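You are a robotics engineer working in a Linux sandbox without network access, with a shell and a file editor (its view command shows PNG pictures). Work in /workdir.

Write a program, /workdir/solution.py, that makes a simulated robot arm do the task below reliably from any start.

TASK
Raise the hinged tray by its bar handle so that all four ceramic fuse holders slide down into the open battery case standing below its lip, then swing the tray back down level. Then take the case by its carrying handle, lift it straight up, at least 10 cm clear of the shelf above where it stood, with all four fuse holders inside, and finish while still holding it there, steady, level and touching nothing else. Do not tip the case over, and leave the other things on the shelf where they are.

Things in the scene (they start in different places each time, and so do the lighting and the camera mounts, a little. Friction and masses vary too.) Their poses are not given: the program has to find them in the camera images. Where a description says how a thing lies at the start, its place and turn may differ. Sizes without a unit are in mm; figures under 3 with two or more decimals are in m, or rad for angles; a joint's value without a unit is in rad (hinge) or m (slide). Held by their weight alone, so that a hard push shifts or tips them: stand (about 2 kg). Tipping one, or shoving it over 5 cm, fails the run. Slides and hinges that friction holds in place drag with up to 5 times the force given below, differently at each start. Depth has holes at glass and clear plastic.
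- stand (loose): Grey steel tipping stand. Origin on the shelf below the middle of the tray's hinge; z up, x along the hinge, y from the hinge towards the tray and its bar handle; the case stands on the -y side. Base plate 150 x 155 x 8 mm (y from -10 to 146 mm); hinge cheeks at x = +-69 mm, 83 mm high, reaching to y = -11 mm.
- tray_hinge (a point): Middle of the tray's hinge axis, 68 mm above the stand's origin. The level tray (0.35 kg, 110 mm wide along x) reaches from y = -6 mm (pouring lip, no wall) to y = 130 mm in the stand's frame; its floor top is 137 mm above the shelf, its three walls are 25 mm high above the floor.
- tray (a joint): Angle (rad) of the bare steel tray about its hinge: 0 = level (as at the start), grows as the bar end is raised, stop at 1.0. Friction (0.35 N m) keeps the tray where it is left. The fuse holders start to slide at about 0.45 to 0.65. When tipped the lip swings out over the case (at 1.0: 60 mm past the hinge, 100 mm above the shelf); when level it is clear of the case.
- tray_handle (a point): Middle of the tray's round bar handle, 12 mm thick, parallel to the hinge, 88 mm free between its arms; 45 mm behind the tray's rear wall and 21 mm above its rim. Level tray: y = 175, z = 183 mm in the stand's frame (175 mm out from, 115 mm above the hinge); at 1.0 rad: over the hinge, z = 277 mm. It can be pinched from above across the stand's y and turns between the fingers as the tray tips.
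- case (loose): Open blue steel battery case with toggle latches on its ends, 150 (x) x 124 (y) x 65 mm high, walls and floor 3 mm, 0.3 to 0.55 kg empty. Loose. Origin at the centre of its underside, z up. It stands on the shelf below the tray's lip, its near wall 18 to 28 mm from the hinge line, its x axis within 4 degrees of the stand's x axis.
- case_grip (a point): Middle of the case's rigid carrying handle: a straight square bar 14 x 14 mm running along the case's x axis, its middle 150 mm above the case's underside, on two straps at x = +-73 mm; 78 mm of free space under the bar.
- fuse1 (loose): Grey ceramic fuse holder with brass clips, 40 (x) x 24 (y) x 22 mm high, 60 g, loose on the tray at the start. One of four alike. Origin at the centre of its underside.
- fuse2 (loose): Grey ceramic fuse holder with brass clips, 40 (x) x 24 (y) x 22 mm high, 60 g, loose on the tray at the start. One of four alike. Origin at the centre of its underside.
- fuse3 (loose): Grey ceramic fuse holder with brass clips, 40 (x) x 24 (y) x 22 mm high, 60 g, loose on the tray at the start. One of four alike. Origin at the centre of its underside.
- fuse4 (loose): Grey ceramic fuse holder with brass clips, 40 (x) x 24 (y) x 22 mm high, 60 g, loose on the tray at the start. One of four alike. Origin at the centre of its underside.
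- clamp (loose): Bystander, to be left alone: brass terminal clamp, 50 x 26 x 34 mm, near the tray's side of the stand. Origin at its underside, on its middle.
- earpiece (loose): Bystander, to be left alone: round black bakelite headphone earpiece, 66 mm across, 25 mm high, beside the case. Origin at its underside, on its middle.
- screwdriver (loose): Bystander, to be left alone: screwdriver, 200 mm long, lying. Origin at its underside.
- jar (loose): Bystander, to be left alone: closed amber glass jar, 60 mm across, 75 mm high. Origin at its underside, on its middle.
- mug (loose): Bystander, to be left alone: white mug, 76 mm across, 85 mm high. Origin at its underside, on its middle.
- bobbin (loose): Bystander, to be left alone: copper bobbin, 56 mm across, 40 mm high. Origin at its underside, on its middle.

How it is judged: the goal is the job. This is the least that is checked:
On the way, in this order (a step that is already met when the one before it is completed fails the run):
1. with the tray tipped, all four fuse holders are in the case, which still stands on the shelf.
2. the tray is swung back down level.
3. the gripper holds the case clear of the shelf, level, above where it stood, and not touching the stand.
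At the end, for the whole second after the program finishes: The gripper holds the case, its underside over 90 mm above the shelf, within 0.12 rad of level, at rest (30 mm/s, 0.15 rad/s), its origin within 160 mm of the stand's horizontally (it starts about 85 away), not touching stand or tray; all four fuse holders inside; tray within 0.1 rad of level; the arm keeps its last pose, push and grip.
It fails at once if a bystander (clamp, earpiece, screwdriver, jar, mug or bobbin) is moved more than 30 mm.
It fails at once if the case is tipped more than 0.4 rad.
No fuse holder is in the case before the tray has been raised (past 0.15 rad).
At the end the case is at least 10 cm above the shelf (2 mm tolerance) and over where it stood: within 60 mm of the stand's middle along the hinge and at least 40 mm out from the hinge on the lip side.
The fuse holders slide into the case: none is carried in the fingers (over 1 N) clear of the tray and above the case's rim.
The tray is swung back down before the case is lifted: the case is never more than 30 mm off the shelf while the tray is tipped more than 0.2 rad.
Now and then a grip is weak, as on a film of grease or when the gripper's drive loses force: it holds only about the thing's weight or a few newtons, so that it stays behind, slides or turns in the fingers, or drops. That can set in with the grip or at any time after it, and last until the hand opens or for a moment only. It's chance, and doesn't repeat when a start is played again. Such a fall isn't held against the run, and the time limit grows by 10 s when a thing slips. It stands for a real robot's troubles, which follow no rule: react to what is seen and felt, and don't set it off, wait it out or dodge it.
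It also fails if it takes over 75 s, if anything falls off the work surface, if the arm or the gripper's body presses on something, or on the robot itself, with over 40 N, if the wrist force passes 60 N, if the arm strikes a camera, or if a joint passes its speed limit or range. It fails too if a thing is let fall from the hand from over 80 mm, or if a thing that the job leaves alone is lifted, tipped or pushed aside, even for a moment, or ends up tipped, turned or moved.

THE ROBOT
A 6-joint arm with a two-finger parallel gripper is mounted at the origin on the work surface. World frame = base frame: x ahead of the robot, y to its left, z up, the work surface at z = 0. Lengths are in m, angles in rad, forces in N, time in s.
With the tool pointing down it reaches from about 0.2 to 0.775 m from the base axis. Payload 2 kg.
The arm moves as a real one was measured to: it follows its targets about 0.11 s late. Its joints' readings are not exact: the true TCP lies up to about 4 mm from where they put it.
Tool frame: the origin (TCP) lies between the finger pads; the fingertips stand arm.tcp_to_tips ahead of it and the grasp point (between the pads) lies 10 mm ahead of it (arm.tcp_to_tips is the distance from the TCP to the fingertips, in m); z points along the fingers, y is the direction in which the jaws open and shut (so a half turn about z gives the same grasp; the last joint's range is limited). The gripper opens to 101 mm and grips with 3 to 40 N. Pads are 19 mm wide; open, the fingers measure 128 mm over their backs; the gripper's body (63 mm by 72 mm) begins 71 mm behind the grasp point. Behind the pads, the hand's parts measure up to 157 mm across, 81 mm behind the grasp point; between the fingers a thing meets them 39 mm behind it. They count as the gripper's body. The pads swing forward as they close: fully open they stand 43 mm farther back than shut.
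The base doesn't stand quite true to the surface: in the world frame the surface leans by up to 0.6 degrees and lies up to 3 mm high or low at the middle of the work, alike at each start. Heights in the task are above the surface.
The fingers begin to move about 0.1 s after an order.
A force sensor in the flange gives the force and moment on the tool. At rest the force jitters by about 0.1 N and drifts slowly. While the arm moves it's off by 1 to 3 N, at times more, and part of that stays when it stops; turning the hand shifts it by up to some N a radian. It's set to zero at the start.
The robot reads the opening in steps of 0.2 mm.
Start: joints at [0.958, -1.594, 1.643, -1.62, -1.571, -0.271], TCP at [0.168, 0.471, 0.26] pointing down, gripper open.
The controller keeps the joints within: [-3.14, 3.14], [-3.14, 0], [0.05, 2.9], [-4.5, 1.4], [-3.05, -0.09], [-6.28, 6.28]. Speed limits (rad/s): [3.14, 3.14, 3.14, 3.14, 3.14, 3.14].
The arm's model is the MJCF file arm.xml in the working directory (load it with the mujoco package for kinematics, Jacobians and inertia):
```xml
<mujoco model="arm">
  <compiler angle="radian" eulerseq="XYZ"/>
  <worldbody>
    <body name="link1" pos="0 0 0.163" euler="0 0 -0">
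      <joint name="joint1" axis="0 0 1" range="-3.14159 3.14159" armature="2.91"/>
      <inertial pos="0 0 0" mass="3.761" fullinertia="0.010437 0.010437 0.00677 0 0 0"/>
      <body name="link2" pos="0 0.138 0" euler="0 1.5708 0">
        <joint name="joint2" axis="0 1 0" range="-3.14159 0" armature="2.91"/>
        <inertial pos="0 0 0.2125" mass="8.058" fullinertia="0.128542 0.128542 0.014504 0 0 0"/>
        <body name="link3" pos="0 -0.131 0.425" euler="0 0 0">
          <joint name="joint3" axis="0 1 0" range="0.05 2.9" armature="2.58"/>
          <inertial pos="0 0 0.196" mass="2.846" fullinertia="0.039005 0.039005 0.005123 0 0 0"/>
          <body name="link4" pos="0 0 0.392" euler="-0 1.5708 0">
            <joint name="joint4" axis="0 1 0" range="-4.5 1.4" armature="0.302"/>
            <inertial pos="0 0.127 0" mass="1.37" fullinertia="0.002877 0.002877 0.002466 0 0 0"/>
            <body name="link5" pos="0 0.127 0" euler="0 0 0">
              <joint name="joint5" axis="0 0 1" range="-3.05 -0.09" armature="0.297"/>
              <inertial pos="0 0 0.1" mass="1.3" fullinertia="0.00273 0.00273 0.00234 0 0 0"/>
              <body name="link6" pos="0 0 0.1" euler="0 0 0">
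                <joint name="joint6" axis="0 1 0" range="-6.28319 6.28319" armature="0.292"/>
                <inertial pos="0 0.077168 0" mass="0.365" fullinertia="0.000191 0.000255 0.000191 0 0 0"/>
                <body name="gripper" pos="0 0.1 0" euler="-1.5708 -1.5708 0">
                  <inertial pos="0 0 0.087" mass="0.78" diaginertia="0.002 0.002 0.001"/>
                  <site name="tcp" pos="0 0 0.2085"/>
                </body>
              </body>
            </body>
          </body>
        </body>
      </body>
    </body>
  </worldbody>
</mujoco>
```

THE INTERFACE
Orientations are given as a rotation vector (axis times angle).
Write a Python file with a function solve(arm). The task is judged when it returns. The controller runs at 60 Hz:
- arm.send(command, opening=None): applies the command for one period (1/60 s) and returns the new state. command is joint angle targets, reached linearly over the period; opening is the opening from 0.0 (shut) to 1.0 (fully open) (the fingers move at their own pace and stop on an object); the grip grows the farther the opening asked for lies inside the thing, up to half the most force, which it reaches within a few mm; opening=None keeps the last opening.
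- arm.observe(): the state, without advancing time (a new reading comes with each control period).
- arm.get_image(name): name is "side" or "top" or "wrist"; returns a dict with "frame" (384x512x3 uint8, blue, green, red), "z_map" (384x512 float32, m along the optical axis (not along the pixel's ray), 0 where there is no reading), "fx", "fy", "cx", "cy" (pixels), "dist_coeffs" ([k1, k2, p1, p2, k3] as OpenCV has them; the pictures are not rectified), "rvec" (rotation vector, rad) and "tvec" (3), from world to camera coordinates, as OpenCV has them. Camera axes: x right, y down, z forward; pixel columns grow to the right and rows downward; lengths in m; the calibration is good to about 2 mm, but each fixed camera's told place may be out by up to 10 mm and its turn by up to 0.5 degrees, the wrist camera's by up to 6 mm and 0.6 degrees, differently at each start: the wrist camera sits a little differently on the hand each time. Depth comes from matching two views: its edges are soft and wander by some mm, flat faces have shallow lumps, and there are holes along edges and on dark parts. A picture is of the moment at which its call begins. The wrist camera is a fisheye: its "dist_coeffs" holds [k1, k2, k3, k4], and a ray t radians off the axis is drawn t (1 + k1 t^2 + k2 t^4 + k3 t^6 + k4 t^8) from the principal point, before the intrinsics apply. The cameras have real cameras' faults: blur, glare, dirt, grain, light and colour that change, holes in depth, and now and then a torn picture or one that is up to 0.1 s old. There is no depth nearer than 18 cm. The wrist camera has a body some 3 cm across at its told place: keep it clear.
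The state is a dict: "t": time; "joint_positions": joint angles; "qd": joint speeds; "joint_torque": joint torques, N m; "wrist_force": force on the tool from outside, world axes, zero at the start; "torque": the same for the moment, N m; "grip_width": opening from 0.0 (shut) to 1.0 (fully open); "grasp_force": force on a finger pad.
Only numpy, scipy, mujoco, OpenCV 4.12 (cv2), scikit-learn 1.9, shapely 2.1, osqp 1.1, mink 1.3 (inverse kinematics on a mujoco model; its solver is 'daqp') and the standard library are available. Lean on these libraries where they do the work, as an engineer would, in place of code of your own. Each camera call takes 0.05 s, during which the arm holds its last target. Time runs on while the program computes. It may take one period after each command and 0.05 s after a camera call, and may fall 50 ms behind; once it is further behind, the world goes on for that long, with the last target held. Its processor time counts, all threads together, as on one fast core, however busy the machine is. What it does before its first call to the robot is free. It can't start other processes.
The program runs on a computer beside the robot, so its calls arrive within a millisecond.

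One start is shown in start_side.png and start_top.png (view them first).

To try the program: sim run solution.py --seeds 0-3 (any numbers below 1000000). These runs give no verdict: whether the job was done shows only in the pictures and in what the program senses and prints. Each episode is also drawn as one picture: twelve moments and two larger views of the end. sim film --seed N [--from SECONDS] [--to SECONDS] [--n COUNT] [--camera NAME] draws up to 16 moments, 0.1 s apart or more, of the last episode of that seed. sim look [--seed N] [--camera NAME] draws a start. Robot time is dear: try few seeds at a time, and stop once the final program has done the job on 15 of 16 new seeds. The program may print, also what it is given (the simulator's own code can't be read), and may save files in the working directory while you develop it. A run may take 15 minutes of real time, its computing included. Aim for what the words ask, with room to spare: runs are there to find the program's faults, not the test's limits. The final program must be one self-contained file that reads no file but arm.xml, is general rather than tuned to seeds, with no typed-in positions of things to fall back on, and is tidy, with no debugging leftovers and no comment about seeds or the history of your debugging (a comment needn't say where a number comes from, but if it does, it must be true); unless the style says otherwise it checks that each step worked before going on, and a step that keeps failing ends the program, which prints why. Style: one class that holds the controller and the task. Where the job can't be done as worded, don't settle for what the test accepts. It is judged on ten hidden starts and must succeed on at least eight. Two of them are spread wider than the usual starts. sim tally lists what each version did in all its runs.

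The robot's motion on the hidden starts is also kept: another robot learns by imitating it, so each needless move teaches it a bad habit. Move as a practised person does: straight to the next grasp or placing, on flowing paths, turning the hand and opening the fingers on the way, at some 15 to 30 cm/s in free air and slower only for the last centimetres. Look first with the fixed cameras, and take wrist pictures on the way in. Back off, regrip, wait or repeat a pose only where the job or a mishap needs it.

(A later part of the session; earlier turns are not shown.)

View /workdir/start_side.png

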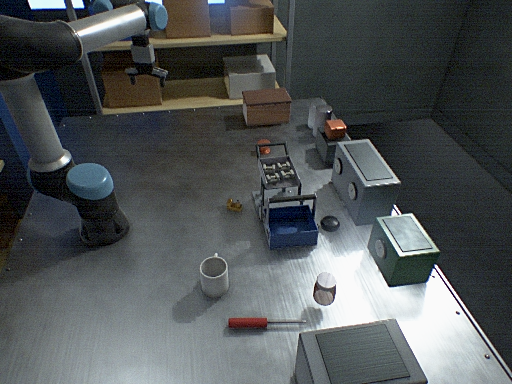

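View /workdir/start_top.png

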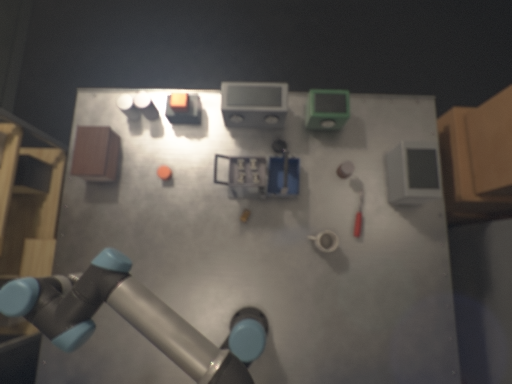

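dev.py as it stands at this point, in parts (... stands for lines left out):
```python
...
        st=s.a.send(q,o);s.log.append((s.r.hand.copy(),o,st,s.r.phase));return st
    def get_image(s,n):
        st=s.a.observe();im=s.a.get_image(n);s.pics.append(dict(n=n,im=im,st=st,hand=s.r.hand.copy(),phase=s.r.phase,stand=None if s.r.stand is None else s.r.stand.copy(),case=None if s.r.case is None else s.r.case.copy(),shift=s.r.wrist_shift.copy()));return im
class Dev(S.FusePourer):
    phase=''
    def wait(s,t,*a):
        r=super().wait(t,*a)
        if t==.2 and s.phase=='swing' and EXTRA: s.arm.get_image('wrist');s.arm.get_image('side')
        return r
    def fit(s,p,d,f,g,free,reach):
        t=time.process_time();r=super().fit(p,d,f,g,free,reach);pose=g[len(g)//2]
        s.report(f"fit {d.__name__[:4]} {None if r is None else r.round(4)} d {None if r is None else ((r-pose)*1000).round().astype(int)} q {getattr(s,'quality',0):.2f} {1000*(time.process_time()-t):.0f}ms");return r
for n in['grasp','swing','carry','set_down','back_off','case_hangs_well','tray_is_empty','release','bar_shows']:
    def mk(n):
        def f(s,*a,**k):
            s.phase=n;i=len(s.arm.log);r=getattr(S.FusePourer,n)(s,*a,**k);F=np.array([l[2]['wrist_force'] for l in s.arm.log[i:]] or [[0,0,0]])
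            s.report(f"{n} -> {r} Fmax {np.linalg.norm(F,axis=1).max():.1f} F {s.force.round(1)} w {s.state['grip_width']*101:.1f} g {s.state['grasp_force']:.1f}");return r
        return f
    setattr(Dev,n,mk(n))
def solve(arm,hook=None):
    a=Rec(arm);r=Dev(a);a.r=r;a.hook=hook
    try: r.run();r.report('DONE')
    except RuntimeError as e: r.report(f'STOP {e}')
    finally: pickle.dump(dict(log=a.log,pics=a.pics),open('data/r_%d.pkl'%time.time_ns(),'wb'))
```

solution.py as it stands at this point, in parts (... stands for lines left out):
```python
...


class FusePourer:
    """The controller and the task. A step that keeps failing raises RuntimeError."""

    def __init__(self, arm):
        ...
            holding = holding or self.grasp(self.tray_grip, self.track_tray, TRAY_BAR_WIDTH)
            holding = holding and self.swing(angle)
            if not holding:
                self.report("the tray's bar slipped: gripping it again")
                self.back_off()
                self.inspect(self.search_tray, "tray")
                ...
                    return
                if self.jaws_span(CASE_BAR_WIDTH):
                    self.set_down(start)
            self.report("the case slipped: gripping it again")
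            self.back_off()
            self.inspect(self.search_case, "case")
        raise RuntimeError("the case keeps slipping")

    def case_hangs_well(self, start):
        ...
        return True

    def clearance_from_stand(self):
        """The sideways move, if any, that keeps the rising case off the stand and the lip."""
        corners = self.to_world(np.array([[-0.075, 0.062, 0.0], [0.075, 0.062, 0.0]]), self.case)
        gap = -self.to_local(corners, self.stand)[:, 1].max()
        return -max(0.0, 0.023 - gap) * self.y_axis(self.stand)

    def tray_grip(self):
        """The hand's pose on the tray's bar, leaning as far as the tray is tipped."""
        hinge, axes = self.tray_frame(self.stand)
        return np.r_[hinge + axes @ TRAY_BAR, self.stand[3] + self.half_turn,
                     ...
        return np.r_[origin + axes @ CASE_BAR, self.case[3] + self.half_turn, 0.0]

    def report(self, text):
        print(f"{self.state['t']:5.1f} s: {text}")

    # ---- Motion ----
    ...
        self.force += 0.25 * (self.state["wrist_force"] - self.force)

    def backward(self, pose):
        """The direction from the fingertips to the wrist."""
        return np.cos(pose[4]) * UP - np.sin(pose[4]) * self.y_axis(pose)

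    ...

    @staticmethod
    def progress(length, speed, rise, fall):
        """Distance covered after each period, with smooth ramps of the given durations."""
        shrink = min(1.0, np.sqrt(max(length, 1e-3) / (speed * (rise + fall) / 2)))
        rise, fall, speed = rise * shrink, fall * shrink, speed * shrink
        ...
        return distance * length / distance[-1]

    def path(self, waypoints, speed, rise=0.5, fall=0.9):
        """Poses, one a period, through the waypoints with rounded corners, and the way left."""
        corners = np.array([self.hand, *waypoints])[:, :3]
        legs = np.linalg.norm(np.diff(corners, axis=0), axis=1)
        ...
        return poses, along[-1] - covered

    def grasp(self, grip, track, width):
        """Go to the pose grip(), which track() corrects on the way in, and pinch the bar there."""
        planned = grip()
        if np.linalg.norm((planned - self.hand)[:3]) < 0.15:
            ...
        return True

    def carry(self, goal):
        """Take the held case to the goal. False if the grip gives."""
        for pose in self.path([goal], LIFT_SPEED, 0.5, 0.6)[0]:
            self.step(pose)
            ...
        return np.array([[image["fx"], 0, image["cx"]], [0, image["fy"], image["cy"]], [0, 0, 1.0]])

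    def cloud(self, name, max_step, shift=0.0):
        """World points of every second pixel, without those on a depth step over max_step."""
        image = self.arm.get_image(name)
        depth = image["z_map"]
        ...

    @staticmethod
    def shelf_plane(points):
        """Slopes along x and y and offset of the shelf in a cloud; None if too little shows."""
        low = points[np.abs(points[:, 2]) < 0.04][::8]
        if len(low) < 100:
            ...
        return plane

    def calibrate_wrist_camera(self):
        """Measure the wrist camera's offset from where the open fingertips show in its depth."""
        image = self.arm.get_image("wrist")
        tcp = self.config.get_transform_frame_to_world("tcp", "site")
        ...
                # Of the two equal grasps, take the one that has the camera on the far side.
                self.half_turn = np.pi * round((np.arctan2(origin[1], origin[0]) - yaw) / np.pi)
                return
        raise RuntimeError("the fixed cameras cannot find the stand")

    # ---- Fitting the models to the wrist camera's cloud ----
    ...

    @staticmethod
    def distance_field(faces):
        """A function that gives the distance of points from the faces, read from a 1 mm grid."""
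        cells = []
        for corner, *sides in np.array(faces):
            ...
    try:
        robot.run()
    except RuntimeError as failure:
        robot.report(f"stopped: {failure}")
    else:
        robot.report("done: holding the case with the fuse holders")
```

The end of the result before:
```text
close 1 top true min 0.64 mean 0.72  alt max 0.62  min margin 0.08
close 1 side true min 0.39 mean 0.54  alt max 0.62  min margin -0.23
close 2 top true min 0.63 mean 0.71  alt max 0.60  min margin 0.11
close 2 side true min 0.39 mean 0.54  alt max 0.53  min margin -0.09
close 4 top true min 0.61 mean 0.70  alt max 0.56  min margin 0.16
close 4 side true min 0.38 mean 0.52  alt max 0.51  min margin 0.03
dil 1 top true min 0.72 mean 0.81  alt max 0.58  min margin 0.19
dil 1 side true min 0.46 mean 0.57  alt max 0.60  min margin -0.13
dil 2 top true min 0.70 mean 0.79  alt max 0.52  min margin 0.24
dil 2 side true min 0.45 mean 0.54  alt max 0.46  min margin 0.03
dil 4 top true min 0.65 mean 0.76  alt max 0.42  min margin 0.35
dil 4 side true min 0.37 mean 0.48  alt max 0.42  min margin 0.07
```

```bash
cd /workdir; cat > solution.py <<'E'
"""Tip a tray of fuse holders into a battery case, level the tray, and lift the case.

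The top camera finds the stand. On the way to each handle, a model of the tray or the case is
fitted to the wrist camera's depth, which corrects the path in flight. Each step is checked by
touch and by sight, and is taken up again if the grip slipped.

A pose starts with x, y, z and yaw. The hand's is that of the grasp point and goes on with its
lean from pointing down, the stand's with the tray's angle, the case's with its roll and pitch.
"""
import itertools

import cv2
import mink
import mujoco
import numpy as np
from scipy import ndimage
from scipy.interpolate import BSpline
from scipy.optimize import least_squares
from scipy.spatial.transform import Rotation

DT = 1 / 60
UP = np.array([0.0, 0.0, 1.0, 0.0, 0.0])

# The hand
GRASP_AHEAD = 0.010         # of the TCP
JAW_SPAN = 0.101
JAW_READY = 0.040 / JAW_SPAN
FIRM_GRIP = 10.0            # N on a pad
MAX_SLIP = 0.010            # how far a bar may lie from the grasp point

# Motion
TRAVEL_SPEED = 0.28
HANDLING_SPEED = 0.16
HOVER = 0.09                # height above a handle at which the hand comes in
LOOK_AT = (0.10, 0.05)      # way left to go at each wrist picture
BUMP_FORCE = 12.0

# The job
POUR_ANGLE = 0.76
STEEPEST_ANGLE = 0.96
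LEVEL_TRAY = 0.04
MAX_SHOVE = 0.03            # a stand that has slid this far is not tipped further
LIFT_HEIGHT = 0.13
MIN_HEIGHT = 0.11
LEVEL_CASE = 0.08
CASE_GAP = 0.023            # kept between the rising case and the hinge line
TRIES = 5

# The things. Faces are those that show from above: (a corner, one side, the other side) in mm.
# The tray's frame lies on the hinge and tips with it.
HINGE = np.array([0.0, 0.0, 0.068])
TRAY_BAR = np.array([0.0, 0.175, 0.115])
TRAY_BAR_WIDTH = 0.012
TRAY_FLOOR = 0.069
TRAY_FACES = [
    [(-54, -6, 69), (108, 0, 0), (0, 136, 0)],      # floor
    [(-54, -6, 69), (0, 0, 25), (0, 136, 0)],       # walls
    [(54, -6, 69), (0, 0, 25), (0, 136, 0)],
    [(-54, 130, 69), (0, 0, 25), (108, 0, 0)],
    [(-52, 171, 119), (104, 0, 0), (0, 4, 2)],      # bar
    [(-52, 175, 121), (104, 0, 0), (0, 4, -2)],
    [(-52, 179, 119), (104, 0, 0), (0, 2, -4)],
    [(-52, 134, 94), (6, 0, 0), (0, 39, 26)],       # arms
    [(46, 134, 94), (6, 0, 0), (0, 39, 26)]]
CASE_FROM_STAND = np.array([0.0, -0.085, 0.0])
CASE_BAR = np.array([0.0, 0.0, 0.150])
CASE_BAR_WIDTH = 0.014
CASE_FACES = [
    [(-73, -60, 3), (146, 0, 0), (0, 120, 0)],      # floor
    [(-73, -60, 3), (146, 0, 0), (0, 0, 62)],       # walls
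    [(-73, 60, 3), (146, 0, 0), (0, 0, 62)],
    [(-73, -60, 3), (0, 120, 0), (0, 0, 62)],
    [(73, -60, 3), (0, 120, 0), (0, 0, 62)],
    [(-73, -10, 65), (0, 20, 0), (0, 0, 92)],       # straps
    [(73, -10, 65), (0, 20, 0), (0, 0, 92)],
    [(-73, -5, 157), (146, 0, 0), (0, 10, 0)]]      # bar
FAR = 0.012                 # distances from the faces are capped at this
FUSE_GLIMPSE = 250e-6       # m^2: about a quarter of a fuse holder, seen from above

# The fixed cameras' map of what stands at the tray's height
MAP_CELL = 0.005
MAP_CORNER = np.array([-0.2, -1.0])
MAP_SHAPE = (240, 400)
STENCIL_REACH = 45          # cells


class FusePourer:
    """The controller and the task. A step that keeps failing raises RuntimeError."""

    def __init__(self, arm):
        cv2.setNumThreads(1)
        model = mujoco.MjModel.from_xml_path("arm.xml")
        self.target = mink.Configuration(model)
        self.reading = mink.Configuration(model)
        self.tcp_task = mink.FrameTask("tcp", "site", position_cost=1.0, orientation_cost=0.3)
        self.limits = [mink.ConfigurationLimit(model),
                       mink.VelocityLimit(model, {f"joint{i}": 2.5 for i in range(1, 7)})]
        self.stencils = [(yaw, self.stand_stencil(yaw)) for yaw in np.radians(range(-180, 180, 6))]
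        self.tray_field = self.distance_field(TRAY_FACES)
        self.case_field = self.distance_field(CASE_FACES)
        self.rays = {}
        self.wrist_shift = np.zeros(3)
        self.ground = 0.0
        self.stand = self.case = None
        self.half_turn = 0.0
        self.load_seen = False

        self.arm = arm
        self.state = arm.observe()
        self.force = np.zeros(3)
        self.target.update(self.state["joint_positions"])
        self.hand = self.measured_hand()
        self.opening = 1.0

    # ---- The task ----

    def run(self):
        self.calibrate_wrist_camera()
        self.find_stand()
        self.empty_tray()
        self.lift_case()

    def empty_tray(self):
        """Tip the tray until it is seen to be empty, then lower it until it is seen to be level."""
        angle, slips, home = POUR_ANGLE, 0, None
        holding = False
        for _ in range(3 * TRIES):
            holding = holding or self.grasp(self.tray_grip, TRAY_BAR_WIDTH,
                                            self.track_tray, self.search_tray)
            if home is None:
                home = self.stand[:2].copy()
            points = self.inspect(self.check_tray) if holding and self.swing(angle) else None
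            holding = points is not None and self.slip(self.tray_grip()) < MAX_SLIP
            if points is not None and not self.tray_is_empty(points):
                if holding and angle >= STEEPEST_ANGLE:
                    raise RuntimeError("a fuse holder will not slide off the tray")
                if holding and np.linalg.norm(self.stand[:2] - home) > MAX_SHOVE:
                    raise RuntimeError("the stand slides away instead of the tray tipping")
                angle = np.clip(self.stand[4] + 0.1, max(angle, POUR_ANGLE), STEEPEST_ANGLE)
            elif points is not None:
                angle = 0.0
                if self.stand[4] < LEVEL_TRAY:
                    self.release()
                    return
            if not holding:
                slips += 1
                if slips == TRIES:
                    break
                self.report("the tray's bar slipped: gripping it again")
                self.let_go_and_find("tray", self.check_tray, self.search_tray)
        raise RuntimeError("the tray keeps failing to follow the hand")

    def lift_case(self):
        """Lift the case until it is seen to hang high, level and still."""
        self.case = np.r_[self.to_world(CASE_FROM_STAND, self.stand), self.stand[3], 0.0, 0.0]
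        for _ in range(TRIES):
            if self.grasp(self.case_grip, CASE_BAR_WIDTH, self.track_case, self.search_case):
                start, standing = self.hand.copy(), self.case.copy()
                if self.carry(start + LIFT_HEIGHT * UP + self.clearance_from_stand()):
                    self.case[:3] += (self.hand - start)[:3]
                    if self.case_hangs_well():
                        if not self.load_seen:
                            raise RuntimeError("no fuse holders show in the case")
                        return
                    start += max(0.0, (self.hand - self.case_grip())[2]) * UP
                self.set_down(start)
                self.case = standing
            self.report("the case slipped: gripping it again")
            self.let_go_and_find("case", self.track_case, self.search_case)
        raise RuntimeError("the case keeps slipping")

    def case_hangs_well(self):
        """True once two pictures in a row show the case high, level and in the same place."""
        last = None
        for _ in range(TRIES):
            self.wait(0.2)
            if not self.holds(CASE_BAR_WIDTH) or self.inspect(self.check_case) is None:
                return False
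            if (self.case[2] - self.ground < MIN_HEIGHT or np.hypot(*self.case[4:]) > LEVEL_CASE
                    or self.slip(self.case_grip()) > MAX_SLIP):
                return False
            if last is not None and np.all(np.abs(self.case - last)[[2, 4, 5]] < (0.001, 0.02, 0.02)):
                self.step()
                return self.holds(CASE_BAR_WIDTH)
            last = self.case.copy()
        return False

    def clearance_from_stand(self):
        """The sideways move, if any, that keeps the rising case off the stand and the lip."""
        corners = self.to_world(np.array([[-0.075, 0.062, 0.0], [0.075, 0.062, 0.0]]), self.case)
        gap = -self.to_local(corners, self.stand)[:, 1].max()
        return -max(0.0, CASE_GAP - gap) * self.y_axis(self.stand)

    def tray_grip(self):
        """The hand's pose on the tray's bar, leaning as far as the tray is tipped."""
        hinge, axes = self.tray_frame(self.stand)
        return np.r_[hinge + axes @ TRAY_BAR, self.stand[3] + self.half_turn,
                     self.stand[4] * np.cos(self.half_turn)]

    def case_grip(self):
        origin, axes = self.case_frame(self.case)
        return np.r_[origin + axes @ CASE_BAR, self.case[3] + self.half_turn, 0.0]

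    def slip(self, grip):
        """How far along the fingers the bar lies from the grasp point."""
        return abs((self.measured_hand() - grip) @ self.backward(self.hand))

    def report(self, text):
        print(f"{self.state['t']:5.1f} s: {text}")

    # ---- Motion ----

    def step(self, pose=None):
        """Run one control period, with the hand's target moved to the pose if one is given."""
        if pose is not None:
            self.hand = pose.copy()
            self.tcp_task.set_target(mink.SE3.from_rotation_and_translation(
                mink.SO3.from_rpy_radians(np.pi + pose[4], 0.0, pose[3]),
                (pose + GRASP_AHEAD * self.backward(pose))[:3]))
            speeds = mink.solve_ik(self.target, [self.tcp_task], DT, "daqp", damping=1e-5,
                                   limits=self.limits)
            self.target.integrate_inplace(speeds, DT)
        self.state = self.arm.send(self.target.q, self.opening)
        self.force += 0.25 * (self.state["wrist_force"] - self.force)

    def wait(self, seconds, until=lambda: False):
        for _ in range(round(seconds / DT)):
            if until():
                return True
            self.step()
        return until()

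    def measured_hand(self):
        self.reading.update(self.state["joint_positions"])
        tcp = self.reading.get_transform_frame_to_world("tcp", "site")
        roll, _, yaw = Rotation.from_matrix(tcp.rotation().as_matrix()).as_euler("xyz")
        return np.r_[tcp.apply(np.array([0.0, 0.0, GRASP_AHEAD])), yaw, roll % (2 * np.pi) - np.pi]

    @staticmethod
    def ease(share):
        return (1 - np.cos(np.pi * np.minimum(share, 1.0))) / 2

    def progress(self, length, speed, rise, fall):
        """Distance covered after each period, with smooth ramps of the given durations."""
        length = max(length, 1e-3)
        shrink = min(1.0, np.sqrt(length / (speed * (rise + fall) / 2)))
        rise, fall, speed = rise * shrink, fall * shrink, speed * shrink
        total = length / speed + (rise + fall) / 2
        t = np.arange(DT / 2, total, DT)
        distance = np.cumsum(self.ease(np.minimum(t / rise, (total - t) / fall)))
        return distance * length / distance[-1]

    def path(self, waypoints, speed, rise=0.5, fall=0.9):
        """Poses, one a period, through the waypoints with rounded corners, and the way left."""
        corners = np.array([self.hand, *waypoints])[:, :3]
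        legs = np.maximum(np.linalg.norm(np.diff(corners, axis=0), axis=1), 1e-6)
        curve = [corners[:1]]
        for i in range(1, len(legs)):
            before, after = (corners[i + side] - corners[i] for side in (-1, 1))
            before *= min(0.07 / legs[i - 1], 0.7 if i == 1 else 0.5)
            after *= min(0.07 / legs[i], 0.7 if i == len(legs) - 1 else 0.5)
            bend = BSpline([0, 0, 0, 1, 1, 1], corners[i] + [before, np.zeros(3), after], 2)
            curve.append(bend(np.linspace(0, 1, 30)))
        curve = np.vstack(curve + [corners[-1:]])
        along = np.r_[0.0, np.cumsum(np.linalg.norm(np.diff(curve, axis=0), axis=1))]
        covered = self.progress(along[-1], speed, rise, fall)
        turned = self.ease(covered / max(covered[-1] - 0.07, covered[-1] / 2))
        angles = self.hand[3:] + np.outer(turned, (waypoints[-1] - self.hand)[3:])
        poses = np.column_stack([np.interp(covered, along, axis) for axis in curve.T] + [angles])
        return poses, covered[-1] - covered

    def grasp(self, grip, width, track, search):
        """Go to the pose grip(), which track() corrects on the way in, and pinch the bar there."""
        planned = grip()
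        if np.linalg.norm((planned - self.hand)[:3]) < 0.15:
            # Just above the bar after a slip, and it has just been looked at.
            away = self.backward(planned)
            waypoints = [planned + max((self.hand - planned) @ away, 0.03) * away, planned]
            poses, way_left = self.path(waypoints, HANDLING_SPEED, 0.3, 0.6)
            looks = []
        else:
            waypoints = [planned + HOVER * UP, planned]
            if self.hand[2] < self.ground + 0.21:
                waypoints.insert(0, self.hand + 0.06 * UP)
            poses, way_left = self.path(waypoints, TRAVEL_SPEED)
            looks = list(LOOK_AT)
        self.opening = JAW_READY
        wanted, eased, correction = np.zeros((3, 5))
        highest, i = -np.inf, 0
        while i < len(poses):
            look = bool(looks) and way_left[i] < looks[0]
            if way_left[i] < 0.002:
                self.opening = 0.0
            eased += 0.22 * (wanted - eased)
            correction += 0.22 * (eased - correction)
            # The target stands still during a picture: leading it before and after hides that.
            self.step(poses[i + look] + correction)
            i += 4 if look else 1
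            if self.opening > 0 and self.force[2] > BUMP_FORCE:
                return False
            if look:
                looks.pop(0)
                points = self.wrist_points()
                seen = track(points) and self.bar_shows(points, grip())
                if not seen and not looks:
                    self.wait(0.25)
                    if self.inspect(search) is None:
                        raise RuntimeError("the wrist camera cannot make out the handle")
                    return self.grasp(grip, width, track, search)
                if seen:
                    # A late picture of a descent shows things too low: trust the highest.
                    wanted = grip() - planned
                    wanted[2] = highest = max(highest, wanted[2])
        return self.wait(0.8, lambda: self.holds(width))

    def swing(self, angle):
        """Turn the hand and the tray as one about the hinge. False if the grip gives.

        The stand slides at a few newtons. A hand that turns with the tray keeps the bar from
        rolling in the pads, which would add to the hinge's drag and haul the stand along.
        """
        hinge, axes = self.tray_frame(self.stand)
        first, start = self.stand[4], self.measured_hand()
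        start[3] = self.hand[3]
        give = self.hand - start        # the arm's sag under load, let out on the way down
        radius = np.linalg.norm(TRAY_BAR)
        covered = self.progress(radius * abs(angle - first), HANDLING_SPEED, 0.5, 0.8)
        for share in covered / covered[-1]:
            turn = share * (angle - first)
            place = hinge + Rotation.from_rotvec(turn * axes[:, 0]).apply(start[:3] - hinge)
            pose = np.r_[place, start[3], start[4] + turn * np.cos(self.half_turn)]
            self.stand[4] = first + turn
            self.step(pose + give * (1.0 if turn > 0 else 1 - self.ease(3 * share)))
            if not self.holds(TRAY_BAR_WIDTH):
                return False
            if turn < 0 and self.stand[4] < 0.15 and self.force[2] > 20.0:
                break
        return not self.wait(0.2 if angle else 0.1, lambda: not self.holds(TRAY_BAR_WIDTH))

    def carry(self, goal):
        """Take the held case to the goal. False if the grip gives."""
        for pose in self.path([goal], HANDLING_SPEED, 0.5, 0.6)[0]:
            self.step(pose)
            if not self.holds(CASE_BAR_WIDTH):
                return False
        return True

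    def set_down(self, goal):
        """Lower the case, if it is still between the pads, until the shelf bears it."""
        self.wait(0.1)
        for pose in self.path([goal], HANDLING_SPEED)[0]:
            if self.force[2] > 5.0 or self.jaw_gap() < CASE_BAR_WIDTH / 2:
                break
            self.step(pose)

    def release(self):
        self.opening = max(JAW_READY, self.state["grip_width"])
        self.wait(0.5, lambda: self.state["grip_width"] > JAW_READY / 2)

    def let_go_and_find(self, name, track, search):
        """Open the hand and find the thing again, backing off only as far as the camera needs."""
        self.wait(0.1)
        clear = self.jaw_gap() < TRAY_BAR_WIDTH / 2
        self.release()
        for _ in range(3):
            if not clear:
                for pose in self.path([self.hand + 0.04 * self.backward(self.hand)],
                                      HANDLING_SPEED, 0.3, 0.3)[0]:
                    self.step(pose)
            self.wait(0.2)
            if self.inspect(search) is not None:
                return
            clear = False
        raise RuntimeError(f"the wrist camera cannot find the {name} again")

    def jaw_gap(self):
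        return self.state["grip_width"] * JAW_SPAN

    def holds(self, width):
        return abs(self.jaw_gap() - width) < 0.005 and self.state["grasp_force"] > FIRM_GRIP

    # ---- Frames ----

    @staticmethod
    def y_axis(pose):
        return np.array([-np.sin(pose[3]), np.cos(pose[3]), 0.0, 0.0, 0.0])

    def backward(self, hand):
        """The direction from the fingertips to the wrist."""
        return np.cos(hand[4]) * UP - np.sin(hand[4]) * self.y_axis(hand)

    @staticmethod
    def to_world(points, pose):
        return Rotation.from_euler("z", pose[3]).apply(points) + pose[:3]

    @staticmethod
    def to_local(points, pose):
        return (points - pose[:3]) @ Rotation.from_euler("z", pose[3]).as_matrix()

    @staticmethod
    def tray_frame(stand):
        return stand[:3] + HINGE, Rotation.from_euler("ZX", stand[3:]).as_matrix()

    @staticmethod
    def case_frame(case):
        return case[:3], Rotation.from_euler("ZXY", case[3:]).as_matrix()

    # ---- Cameras ----

    @staticmethod
    def intrinsics(image):
        return np.array([[image["fx"], 0, image["cx"]], [0, image["fy"], image["cy"]], [0, 0, 1.0]])

    def cloud(self, name, max_step, shift=0.0):
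        """World points of every second pixel, without those on a depth step over max_step."""
        image = self.arm.get_image(name)
        depth = image["z_map"]
        if name not in self.rays:
            v, u = np.mgrid[:depth.shape[0]:2, :depth.shape[1]:2]
            lens = cv2.fisheye if name == "wrist" else cv2
            xy = lens.undistortPoints(np.dstack([u, v]).reshape(-1, 1, 2).astype(float),
                                      self.intrinsics(image), image["dist_coeffs"])
            self.rays[name] = np.dstack([xy.reshape(*u.shape, 2), np.ones(u.shape)])
        kernel = np.ones((3, 3), np.uint8)
        step = cv2.dilate(depth, kernel) - cv2.erode(np.where(depth > 0, depth, np.inf), kernel)
        good = ((depth > 0) & (step < max_step))[::2, ::2]
        points = self.rays[name][good] * depth[::2, ::2][good, None] + shift
        return (points - image["tvec"]) @ Rotation.from_rotvec(image["rvec"]).as_matrix()

    @staticmethod
    def shelf_plane(points):
        """Slopes along x and y and offset of the shelf in a cloud; None if too little shows."""
        low = points[np.abs(points[:, 2]) < 0.04][::8]
        if len(low) < 100:
            return None
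        terms = np.column_stack([low[:, :2], np.ones(len(low))])
        plane = np.array([0.0, 0.0, np.median(low[:, 2])])
        for _ in range(4):
            error = np.abs(terms @ plane - low[:, 2])
            near = error <= 3 * np.median(error)
            plane = np.linalg.lstsq(terms[near], low[near, 2], rcond=None)[0]
        return plane

    def calibrate_wrist_camera(self):
        """Measure the wrist camera's offset from where the open fingertips show in its depth."""
        image = self.arm.get_image("wrist")
        tcp = self.target.get_transform_frame_to_world("tcp", "site")
        tip = self.arm.tcp_to_tips - 0.043
        fingers = np.zeros(image["z_map"].shape, np.uint8)
        for side in (-1, 1):
            box = itertools.product((-0.0095, 0.0095), (side * 0.0495, side * 0.064),
                                    (tip, tip - 0.017))
            corners = np.array([tcp.apply(np.array(corner)) for corner in box])
            pixels = cv2.fisheye.projectPoints(corners[:, None], image["rvec"], image["tvec"],
                                               self.intrinsics(image), image["dist_coeffs"])[0]
            cv2.fillConvexPoly(fingers, cv2.convexHull(np.round(pixels).astype(np.int32)), 1)
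        outline = (2.0 * fingers - 1) * cv2.dilate(fingers, np.ones((21, 21), np.uint8))
        u, v, width, _ = cv2.boundingRect(fingers)
        top, bottom, left, right, play = v - 10, v + 18, u - 10, u + width + 10, 20
        too_near = image["z_map"][top - play:bottom + play, left - play:right + play] < 0.2
        match = cv2.matchTemplate(too_near.astype(np.float32),
                                  outline[top:bottom, left:right].astype(np.float32),
                                  cv2.TM_CCOEFF_NORMED)
        _, score, _, place = cv2.minMaxLoc(match)
        if score > 0.35:
            depth = (Rotation.from_rotvec(image["rvec"]).apply(corners) + image["tvec"])[:, 2].max()
            self.wrist_shift[:2] = (play - np.array(place)) * depth / image["fx"]

    def wrist_points(self):
        """What the wrist camera sees above the shelf, turned about the hand to make that level."""
        points = self.cloud("wrist", 0.008, self.wrist_shift)
        plane = self.shelf_plane(points)
        if plane is None:
            return points[:0]
        ground = plane[:2] @ self.hand[:2] + plane[2]
        for thing in (self.stand, self.case):
            if thing is not None:
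                thing[2] += ground - self.ground
        self.ground = ground
        turn = Rotation.from_rotvec([-plane[1], plane[0], 0.0]).as_matrix()
        points = (points - self.hand[:3]) @ turn.T + self.hand[:3]
        return points[points[:, 2] > ground + 0.012]

    def inspect(self, track):
        """The points of the first of a few wrist pictures that track() accepts, or None."""
        for _ in range(3):
            points = self.wrist_points()
            if track(points):
                return points
            self.step()
        return None

    # ---- Finding the stand with the fixed cameras ----

    @staticmethod
    def stand_stencil(yaw):
        """Weights for the map: for the tray and both bars, against what lies around them."""
        axis = np.arange(-STENCIL_REACH, STENCIL_REACH + 1) * MAP_CELL
        ahead, left = np.meshgrid(axis, axis, indexing="ij")
        x = np.cos(yaw) * ahead + np.sin(yaw) * left
        y = np.cos(yaw) * left - np.sin(yaw) * ahead
        stencil = np.zeros(x.shape, np.float32)
        for half_width, y_from, y_to, weight in [
                (0.095, -0.140, 0.205, -4),     # surroundings
                (0.060, -0.012, 0.188, 0),      # blurred edges
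                (0.082, -0.102, -0.068, 0),
                (0.035, 0.142, 0.162, -4),      # gap between the tray and its bar
                (0.053, -0.004, 0.128, 1),      # tray
                (0.050, 0.169, 0.181, 2),       # tray's bar
                (0.073, -0.093, -0.077, 2)]:    # case's bar
            stencil[(np.abs(x) <= half_width) & (y >= y_from) & (y <= y_to)] = weight
        return stencil / stencil[stencil > 0].sum()

    def find_stand(self):
        for name in ("top", "top", "top", "side", "top", "side"):
            points = self.cloud(name, np.inf)
            points = points[(points[:, 0] > 0) & (np.hypot(points[:, 0], points[:, 1]) < 0.95)]
            plane = self.shelf_plane(points)
            if plane is None:
                continue
            height = points[:, 2] - points[:, :2] @ plane[:2] - plane[2]
            cells = (points[(height > 0.115) & (height < 0.2), :2] - MAP_CORNER) / MAP_CELL
            raised = np.zeros(MAP_SHAPE, np.float32)
            raised[tuple(cells.astype(int).T)] = 1
            raised = cv2.dilate(raised, np.ones((2, 2), np.uint8))
            score, place, yaw = max(
                (*cv2.minMaxLoc(cv2.matchTemplate(raised, stencil, cv2.TM_CCORR))[1::2], yaw)
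                for yaw, stencil in self.stencils)
            if score > 0.48:
                origin = (np.array(place[::-1]) + STENCIL_REACH) * MAP_CELL + MAP_CORNER
                self.stand = np.r_[origin, self.ground, yaw, 0.0]
                # Of the two equal grasps, take the one that has the camera on the far side.
                self.half_turn = np.pi * round((np.arctan2(origin[1], origin[0]) - yaw) / np.pi)
                return
        raise RuntimeError("the fixed cameras cannot find the stand")

    # ---- Fitting the tray and the case to the wrist camera's points ----

    @staticmethod
    def distance_field(faces):
        """A function that gives the distance of points from the faces, read from a 1 mm grid."""
        cells = []
        for corner, *sides in np.array(faces):
            one, other = (np.linspace(0 * side, side, 2 * np.abs(side).max() + 1) for side in sides)
            cells.append(np.round(corner + one[:, None] + other).astype(int).reshape(-1, 3))
        cells = np.vstack(cells)
        margin = round(FAR * 1000)
        low = cells.min(axis=0) - margin
        empty = np.ones(cells.max(axis=0) - low + margin + 1, bool)
        empty[tuple((cells - low).T)] = False
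        grid = np.minimum(ndimage.distance_transform_edt(empty) / 1000, FAR).astype(np.float32)
        return lambda points, order=1: ndimage.map_coordinates(
            grid, np.moveaxis(points * 1000 - low, -1, 0), order=order, cval=FAR, output=float)

    @staticmethod
    def thin(points, count):
        return points[np.linspace(0, len(points) - 1, min(count, len(points))).astype(int)]

    def fit(self, points, frame, field, guesses, free, reach):
        """The pose of a model among the points, or None if it does not show there.

        Each guess is slid over the shelf by up to the reach, and the free entries of the best
        one are then refined.
        """
        def local(world, pose):
            origin, axes = frame(pose)
            return (world - origin) @ axes

        def residuals(values):
            pose[free] = values
            return field(local(near, pose))

        def cauchy(z):
            """Cauchy loss with its curvature left out, as in reweighted least squares."""
            return np.array([np.log1p(z), 1 / (1 + z), np.zeros_like(z)])

        # The highest points, which are the handle's, count extra.
        highest = points[np.argsort(-points[:, 2])[:len(points) // 10]]
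        sample = np.vstack([self.thin(points, 250), self.thin(highest, 100)])
        steps = np.arange(-reach, reach + 0.001, 0.006)
        slides = np.array(list(itertools.product(steps, steps, [0.0])))
        best = -1.0
        for guess in guesses:
            slid = local(sample, guess) - (slides @ frame(guess)[1])[:, None]
            scores = np.exp(-(field(slid, order=0) / 0.004) ** 2).sum(axis=1)
            if scores.max() > best:
                best, pose = scores.max(), guess.copy()
                pose[:3] += slides[scores.argmax()]

        points = self.thin(points, 5000)
        near = self.thin(points[field(local(points, pose)) < 0.008], 900)
        if len(near) < 200:
            return None
        pose[free] = least_squares(residuals, pose[free], loss=cauchy, f_scale=0.0015, max_nfev=12,
                                   ftol=1e-4, x_scale=np.where(np.array(free) < 3, 0.01, 0.1)).x
        return pose if np.mean(field(local(near, pose)) < 0.002) > 0.68 else None

    def fit_tray(self, points, turns, angles, reach):
        x, y, height = self.to_local(points, self.stand).T
        around = (np.abs(x) < 0.11) & (y > -0.08) & (y < 0.23) & (height > 0.1) & (height < 0.29)
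        guesses = [np.r_[self.stand[:3], self.stand[3] + turn, angle]
                   for turn, angle in itertools.product(turns, angles)]
        stand = self.fit(points[around], self.tray_frame, self.tray_field, guesses,
                         [0, 1, 2, 3, 4], reach)
        if stand is not None:
            self.stand = stand
        return stand is not None

    def track_tray(self, points):
        """Find the tray from a rough place and turn, its angle being known."""
        return self.fit_tray(points, np.linspace(-0.12, 0.12, 7), self.stand[4:], 0.024)

    def check_tray(self, points):
        """Find the held tray, which may have lagged behind the hand."""
        return self.fit_tray(points, (0.0,), self.stand[4] + np.linspace(-0.16, 0.16, 9), 0.03)

    def search_tray(self, points):
        """Find the tray at any angle."""
        return self.fit_tray(points, (-0.07, 0.0, 0.07), np.linspace(0.0, 1.0, 21), 0.036)

    def fit_case(self, points, guesses, free, reach):
        x, y, height = self.to_local(points, self.case).T
        around = (np.abs(x) < 0.09 + reach) & (np.abs(y) < 0.06 + reach) & (height < 0.18)
        case = self.fit(points[around], self.case_frame, self.case_field, guesses, free, reach)
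        if case is not None:
            self.case = case
            inside = self.area_within(points, self.case_frame(case),
                                      (-0.064, -0.052, 0.012), (0.064, 0.052, 0.05))
            self.load_seen |= inside > FUSE_GLIMPSE
        return case is not None

    def track_case(self, points):
        """Find the standing case from a rough place and turn."""
        guesses = [self.case + (0, 0, 0, turn, 0, 0) for turn in np.linspace(-0.12, 0.12, 5)]
        return self.fit_case(points, guesses, [0, 1, 2, 3], 0.03)

    def check_case(self, points):
        """Find the hanging case, which may have slid or turned in the fingers."""
        guesses = [self.case + (0, 0, -sag, 0, 0, pitch)
                   for sag, pitch in itertools.product((0.0, 0.006, 0.012), np.linspace(-0.1, 0.1, 5))]
        return self.fit_case(points, guesses, [0, 1, 2, 3, 4, 5], 0.012)

    def search_case(self, points):
        """Find the case where it may have dropped."""
        guesses = [np.r_[self.case[:2], self.ground, self.case[3] + turn, 0.0, 0.0]
                   for turn in np.linspace(-0.42, 0.42, 15)]
        return self.fit_case(points, guesses, [0, 1, 2, 3], 0.048)

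    def bar_shows(self, points, grip):
        x, y, height = self.to_local(points, grip + 0.005 * self.backward(grip)).T
        return np.sum((np.abs(x) < 0.04) & (np.hypot(y, height) < 0.006)) > 25

    @staticmethod
    def area_within(points, frame, low, high):
        """The area covered by the points that lie in a box, seen from the frame's z."""
        local = (points - frame[0]) @ frame[1]
        inside = local[np.all((local > low) & (local < high), axis=1)]
        return len(np.unique(np.floor(inside[:, :2] / 0.004), axis=0)) * 0.004 ** 2

    def tray_is_empty(self, points):
        low, high = (-0.043, -0.02, TRAY_FLOOR + 0.008), (0.043, 0.115, TRAY_FLOOR + 0.045)
        return self.area_within(points, self.tray_frame(self.stand), low, high) < FUSE_GLIMPSE


def solve(arm):
    robot = FusePourer(arm)
    try:
        robot.run()
    except RuntimeError as failure:
        robot.report(f"stopped: {failure}")
    else:
        robot.report("done: the tray is level and empty, and the loaded case is held up")
E
sed -i 's/self.let_go_and_find("tray", self.check_tray, self.search_tray)/self.let_go_and_find("tray", self.search_tray)/; s/self.let_go_and_find("case", self.track_case, self.search_case)/self.let_go_and_find("case", self.search_case)/; s/def let_go_and_find(self, name, track, search)/def let_go_and_find(self, name, search)/' solution.py
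python - <<'E'
s=open('dev.py').read()
a=s.index('class Dev');b=s.index('def solve')
s=s[:a]+'''class Dev(S.FusePourer):
    phase=''
    def fit(s,p,d,f,g,free,reach):
        t=time.process_time();r=super().fit(p,d,f,g,free,reach);pose=g[len(g)//2] if len(free)<6 else g[2];t=time.process_time()-t;q=0
        if r is not None: o,A=d(r);D=f((p[::3]-o)@A);q=np.sum(D<.002)/np.sum(D<.008)
        s.report(f"  {d.__name__[:4]} {None if r is None else r.round(3)} d {None if r is None else ((r-pose)*1000).round().astype(int)} q {q:.2f} {1000*t:.0f}ms");return r
    def area_within(s,*a):
        r=S.FusePourer.area_within(*a);print(' '*12,'area %.0f'%(r*1e6));return r
    def slip(s,g):
        r=super().slip(g);print(' '*12,'slip %.1f'%(r*1e3));return r
    def bar_shows(s,*a):
        r=super().bar_shows(*a)
        if not r:print('NO BAR')
        return r
for n in['grasp','swing','carry','set_down','let_go_and_find','case_hangs_well']:
    def mk(n):
        def f(s,*a,**k):
            s.phase=n;i=len(s.arm.log);r=getattr(S.FusePourer,n)(s,*a,**k);F=np.array([l[2]['wrist_force'] for l in s.arm.log[i:]] or [[0,0,0]])
            s.report(f"{n} -> {r} Fmax {np.linalg.norm(F,axis=1).max():.1f} F {s.force.round(1)} w {s.state['grip_width']*101:.1f} g {s.state['grasp_force']:.1f}");return r
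        return f
    setattr(Dev,n,mk(n))
'''+s[b:]
open('dev.py','w').write(s)
E
cat > f.sh <<'E'
# fold area/slip lines
awk '/^ +(area|slip) /{printf " |%s %s",$1,$2;next}/printed:|drawn/{next}{gsub(/^ +/,"");printf "\n%s",$0}END{print ""}' | sed 's/(forces smoothed.*limit)//'
E
rm data/r_*; sim run dev.py --seeds 4-9 | sh f.sh
```

```text

seed 4: ran (12.2 s)
peaks : {'wrist_N': 15.55, 'joint_speed': 0.28}
2.1 s:   tray [ 0.602  0.101  0.001 -0.255 -0.001] d [ 2  1  0 60 -1] q 0.88 32ms
2.3 s:   tray [ 0.602  0.101  0.001 -0.256 -0.001] d [-1  0  0 -2  0] q 0.85 28ms
3.1 s: grasp -> True Fmax 12.4 F [1.4 5.6 0.7] w 10.9 g 17.7
4.9 s: swing -> True Fmax 14.1 F [  2.2   3.3 -12.7] w 10.7 g 18.0
4.9 s:   tray [ 0.599  0.091  0.001 -0.256  0.711] d [ -3 -10   0   1 -49] q 0.95 48ms |slip 1.3 |area 0
6.7 s: swing -> True Fmax 18.8 F [2.7 8.8 8.3] w 10.7 g 19.8
6.7 s:   tray [ 0.602  0.093  0.001 -0.238  0.006] d [ 3  1  0 17  6] q 0.96 48ms |slip 1.3 |area 0
8.1 s:   case [ 0.578  0.012  0.001 -0.301  0.     0.   ] d [ -4   2   0 -63   0   0] q 0.91 36ms |area 1360
8.3 s:   case [ 0.578  0.012  0.001 -0.311  0.     0.   ] d [  1   0   0 -10   0   0] q 0.87 36ms |area 2000
9.0 s: grasp -> True Fmax 7.1 F [1.2 2.2 0.6] w 13.5 g 18.1
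10.4 s: carry -> True Fmax 10.2 F [ 1.1  4.  -7.3] w 13.3 g 18.0
10.6 s:   case [ 0.576  0.007  0.13  -0.305  0.006  0.003] d [ 0  2 -1  6  6  3] q 0.91 28ms |area 1680 |slip 0.2
10.8 s:   case [ 0.576  0.008  0.13  -0.308  0.006  0.004] d [ 0  0  0 -3  0  1] q 0.92 24ms |area 1728 |slip 0.2
10.9 s: case_hangs_well -> True Fmax 8.5 F [ 0.8  3.9 -7.1] w 13.3 g 18.0
10.9 s: DONE
seed 5: ran (12.23 s)
peaks : {'wrist_N': 15.37, 'joint_speed': 0.25}
2.1 s:   tray [ 0.592  0.008  0.004 -0.023 -0.002] d [ 2  3  0 82 -2] q 0.85 32ms
2.3 s:   tray [ 0.592  0.008  0.004 -0.025 -0.   ] d [ 0 -1  0 -2  2] q 0.84 34ms
3.1 s: grasp -> True Fmax 8.5 F [2.9 0.8 1.6] w 10.9 g 17.9
4.9 s: swing -> True Fmax 15.0 F [  3.8  -3.1 -14. ] w 10.7 g 18.0
4.9 s:   tray [ 0.591  0.003  0.003 -0.025  0.735] d [ -1  -5  -1   0 -25] q 0.94 48ms |slip 1.6 |area 0
6.7 s: swing -> True Fmax 18.6 F [3.6 5.  8.5] w 10.7 g 20.0
6.7 s:   tray [ 0.593  0.005  0.004 -0.009  0.002] d [ 2  2  1 16  2] q 0.95 48ms |slip 1.5 |area 0
8.1 s:   case [ 0.582 -0.082  0.004 -0.074  0.     0.   ] d [-10  -1  -1 -65   0   0] q 0.94 32ms |area 1712
8.3 s:   case [ 0.582 -0.082  0.004 -0.086  0.     0.   ] d [  0   0   0 -12   0   0] q 0.87 32ms |area 1904
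9.1 s: grasp -> True Fmax 8.8 F [ 2.7 -2.8  1.3] w 13.3 g 18.2
10.4 s: carry -> True Fmax 8.1 F [ 2.8 -1.2 -5.1] w 13.3 g 18.0
10.6 s:   case [ 0.583 -0.083  0.134 -0.086  0.01   0.002] d [ 0  3 -1  0 10  2] q 0.92 32ms |area 1568 |slip 0.0
10.9 s:   case [ 0.583 -0.083  0.134 -0.085  0.009  0.001] d [ 0  0  0  1 -1 -1] q 0.92 36ms |area 1536 |slip 0.1
10.9 s: case_hangs_well -> True Fmax 6.6 F [ 2.8 -0.6 -5.6] w 13.3 g 18.0
10.9 s: DONE
seed 6: ran (12.15 s)
peaks : {'wrist_N': 22.96, 'joint_speed': 0.26}
2.0 s:   tray [ 0.618  0.113  0.008 -0.16   0.001] d [ -2   3   0 -55   1] q 0.87 34ms
2.2 s:   tray [ 0.618  0.112  0.008 -0.168 -0.   ] d [ 0  0  0 -8 -1] q 0.87 32ms
3.0 s: grasp -> True Fmax 14.2 F [ 1.  -6.8  3. ] w 10.7 g 18.3
4.8 s: swing -> True Fmax 15.6 F [  1.9  -2.5 -14.8] w 10.5 g 18.1
4.8 s:   tray [ 0.616  0.106  0.007 -0.174  0.72 ] d [ -3  -7   0  -5 -40] q 0.95 48ms |slip 2.1 |area 0
6.6 s: swing -> True Fmax 24.9 F [1.2 1.3 8.1] w 10.5 g 20.1
6.6 s:   tray [ 0.618  0.106  0.008 -0.151  0.   ] d [ 3  1  0 23  0] q 0.95 52ms |slip 2.1 |area 0
8.0 s:   case [ 0.613  0.025  0.008 -0.164  0.     0.   ] d [  7   2   0 -13   0   0] q 0.91 32ms |area 784
8.2 s:   case [ 0.614  0.024  0.008 -0.167  0.     0.   ] d [ 1 -1  0 -3  0  0] q 0.91 28ms |area 1712
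9.0 s: grasp -> True Fmax 12.3 F [ 1.2 -5.4  1.2] w 13.1 g 18.1
10.3 s: carry -> True Fmax 10.4 F [ 1.3 -3.9 -6.7] w 13.1 g 18.1
10.5 s:   case [ 0.613  0.022  0.137 -0.168  0.003  0.003] d [ 0  2 -1 -1  3  3] q 0.95 32ms |area 1216 |slip 0.1
10.8 s:   case [ 0.613  0.022  0.137 -0.168  0.005  0.003] d [0 0 0 0 2 1] q 0.95 24ms |area 1296 |slip 0.0
10.8 s: case_hangs_well -> True Fmax 8.5 F [ 0.7 -3.8 -6.9] w 13.1 g 18.1
10.8 s: DONE
seed 7: ran (12.23 s)
peaks : {'wrist_N': 19.93, 'joint_speed': 0.32}
2.1 s:   tray [ 0.525  0.046  0.005 -0.478 -0.   ] d [ 0  1  0 45  0] q 0.88 28ms
2.3 s:   tray [ 0.525  0.045  0.006 -0.476 -0.001] d [ 0  0  0  2 -1] q 0.85 31ms
3.0 s: grasp -> True Fmax 14.7 F [-2.8 -4.9  3.4] w 10.7 g 18.4
4.9 s: swing -> True Fmax 15.1 F [ -0.1  -2.2 -14.2] w 10.7 g 18.0
4.9 s:   tray [ 0.523  0.041  0.005 -0.478  0.735] d [ -2  -4   0  -2 -25] q 0.95 52ms |slip 1.2 |area 0
6.7 s: swing -> True Fmax 19.8 F [2.7 3.  9.6] w 10.7 g 20.0
6.7 s:   tray [ 0.526  0.043  0.005 -0.462  0.005] d [ 3  1  0 16  5] q 0.95 50ms |slip 1.0 |area 0
8.1 s:   case [ 0.481 -0.026  0.005 -0.447  0.     0.   ] d [-7  8  0 15  0  0] q 0.92 40ms |area 688
8.3 s:   case [ 0.481 -0.026  0.005 -0.451  0.     0.   ] d [ 0  0  0 -3  0  0] q 0.89 28ms |area 1856
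9.1 s: grasp -> True Fmax 7.8 F [-1.3 -3.6  1.8] w 13.3 g 17.6
10.4 s: carry -> True Fmax 9.1 F [-1.4 -2.8 -6.2] w 13.3 g 17.9
10.6 s:   case [ 0.481 -0.028  0.134 -0.44   0.004 -0.001] d [ 2  2 -1 11  4 -1] q 0.92 56ms |area 1744 |slip 0.3
10.9 s:   case [ 0.481 -0.028  0.134 -0.44   0.006  0.   ] d [0 0 0 0 1 1] q 0.93 28ms |area 1824 |slip 0.3
10.9 s: case_hangs_well -> True Fmax 7.3 F [-1.  -2.1 -6.7] w 13.3 g 17.9
10.9 s: DONE
seed 8: ran (11.8 s)
peaks : {'wrist_N': 16.48, 'joint_speed': 0.29}
1.6 s:   tray [ 0.534  0.15   0.005  0.02  -0.002] d [-1  5  0 20 -2] q 0.86 36ms
1.9 s:   tray [ 0.535  0.149  0.005  0.022 -0.002] d [ 1  0  0  3 -1] q 0.84 28ms
2.6 s: grasp -> True Fmax 15.0 F [-1.8  6.8  1.8] w 10.7 g 18.3
4.5 s: swing -> True Fmax 12.7 F [ -1.2   5.1 -11.3] w 10.7 g 17.8
4.5 s:   tray [0.535 0.148 0.004 0.014 0.75 ] d [  0  -2  -1  -8 -10] q 0.93 44ms |slip 1.7 |area 0
6.2 s: swing -> True Fmax 18.5 F [-2.8  7.6  8.9] w 10.7 g 19.9
6.2 s:   tray [0.536 0.148 0.005 0.031 0.   ] d [ 1  1  0 16  0] q 0.94 48ms |slip 1.5 |area 0
7.7 s:   case [0.541 0.06  0.005 0.001 0.    0.   ] d [  3  -3   0 -29   0   0] q 0.89 36ms |area 800
7.9 s:   case [ 0.542  0.06   0.005 -0.002  0.     0.   ] d [ 1  0  0 -3  0  0] q 0.88 32ms |area 1760
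8.6 s: grasp -> True Fmax 9.1 F [-1.5  3.4  1.6] w 13.3 g 18.1
10.0 s: carry -> True Fmax 10.9 F [-1.3  5.  -6.2] w 13.3 g 17.9
10.2 s:   case [ 0.543  0.062  0.135 -0.007  0.011 -0.003] d [ 1  2 -1 -5 11 -3] q 0.93 28ms |area 1920 |slip 0.1
10.4 s:   case [ 0.542  0.063  0.134 -0.008  0.016  0.   ] d [0 0 0 0 4 3] q 0.94 28ms |area 1792 |slip 0.3
10.5 s: case_hangs_well -> True Fmax 8.9 F [-2.2  5.  -6.6] w 13.3 g 17.9
10.5 s: DONE
seed 9: ran (11.95 s)
peaks : {'wrist_N': 18.97, 'joint_speed': 0.29}
1.8 s:   tray [ 0.517  0.047  0.007 -0.096 -0.003] d [-8 -8  0  8 -3] q 0.83 44ms
2.0 s:   tray [ 0.517  0.047  0.007 -0.096 -0.001] d [0 0 0 0 2] q 0.84 32ms
2.8 s: grasp -> True Fmax 13.6 F [-3.4 -4.3  3. ] w 10.7 g 18.4
4.6 s: swing -> True Fmax 15.8 F [ -3.   -0.2 -15.3] w 10.5 g 17.9
4.6 s:   tray [ 0.516  0.045  0.005 -0.102  0.741] d [ -1  -2  -1  -6 -19] q 0.93 52ms |slip 2.3 |area 0
6.4 s: swing -> True Fmax 17.6 F [-2.8  2.6  7.1] w 10.5 g 19.9
6.4 s:   tray [ 0.519  0.045  0.006 -0.076 -0.002] d [ 3  0  1 26 -2] q 0.94 87ms |slip 2.1 |area 16
7.8 s:   case [ 0.511 -0.037  0.007 -0.057  0.     0.   ] d [-1  3 -1 20  0  0] q 0.93 32ms |area 864
8.0 s:   case [ 0.511 -0.038  0.007 -0.06   0.     0.   ] d [ 0 -1  0 -3  0  0] q 0.89 28ms |area 1200
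8.8 s: grasp -> True Fmax 8.7 F [-2.6 -2.8  1.3] w 13.3 g 17.7
10.1 s: carry -> True Fmax 10.0 F [-2.5 -2.1 -7. ] w 13.3 g 18.0
10.3 s:   case [ 0.51  -0.038  0.136 -0.06   0.008  0.001] d [-1  3 -1  0  8  1] q 0.93 28ms |area 1056 |slip 0.2
10.6 s:   case [ 0.51  -0.038  0.136 -0.06   0.006  0.004] d [ 0  0  0  0 -2  3] q 0.93 28ms |area 1040 |slip 0.2
10.7 s: case_hangs_well -> True Fmax 8.4 F [-2.3 -1.9 -7.5] w 13.3 g 17.9
10.7 s: DONE
6 run
```

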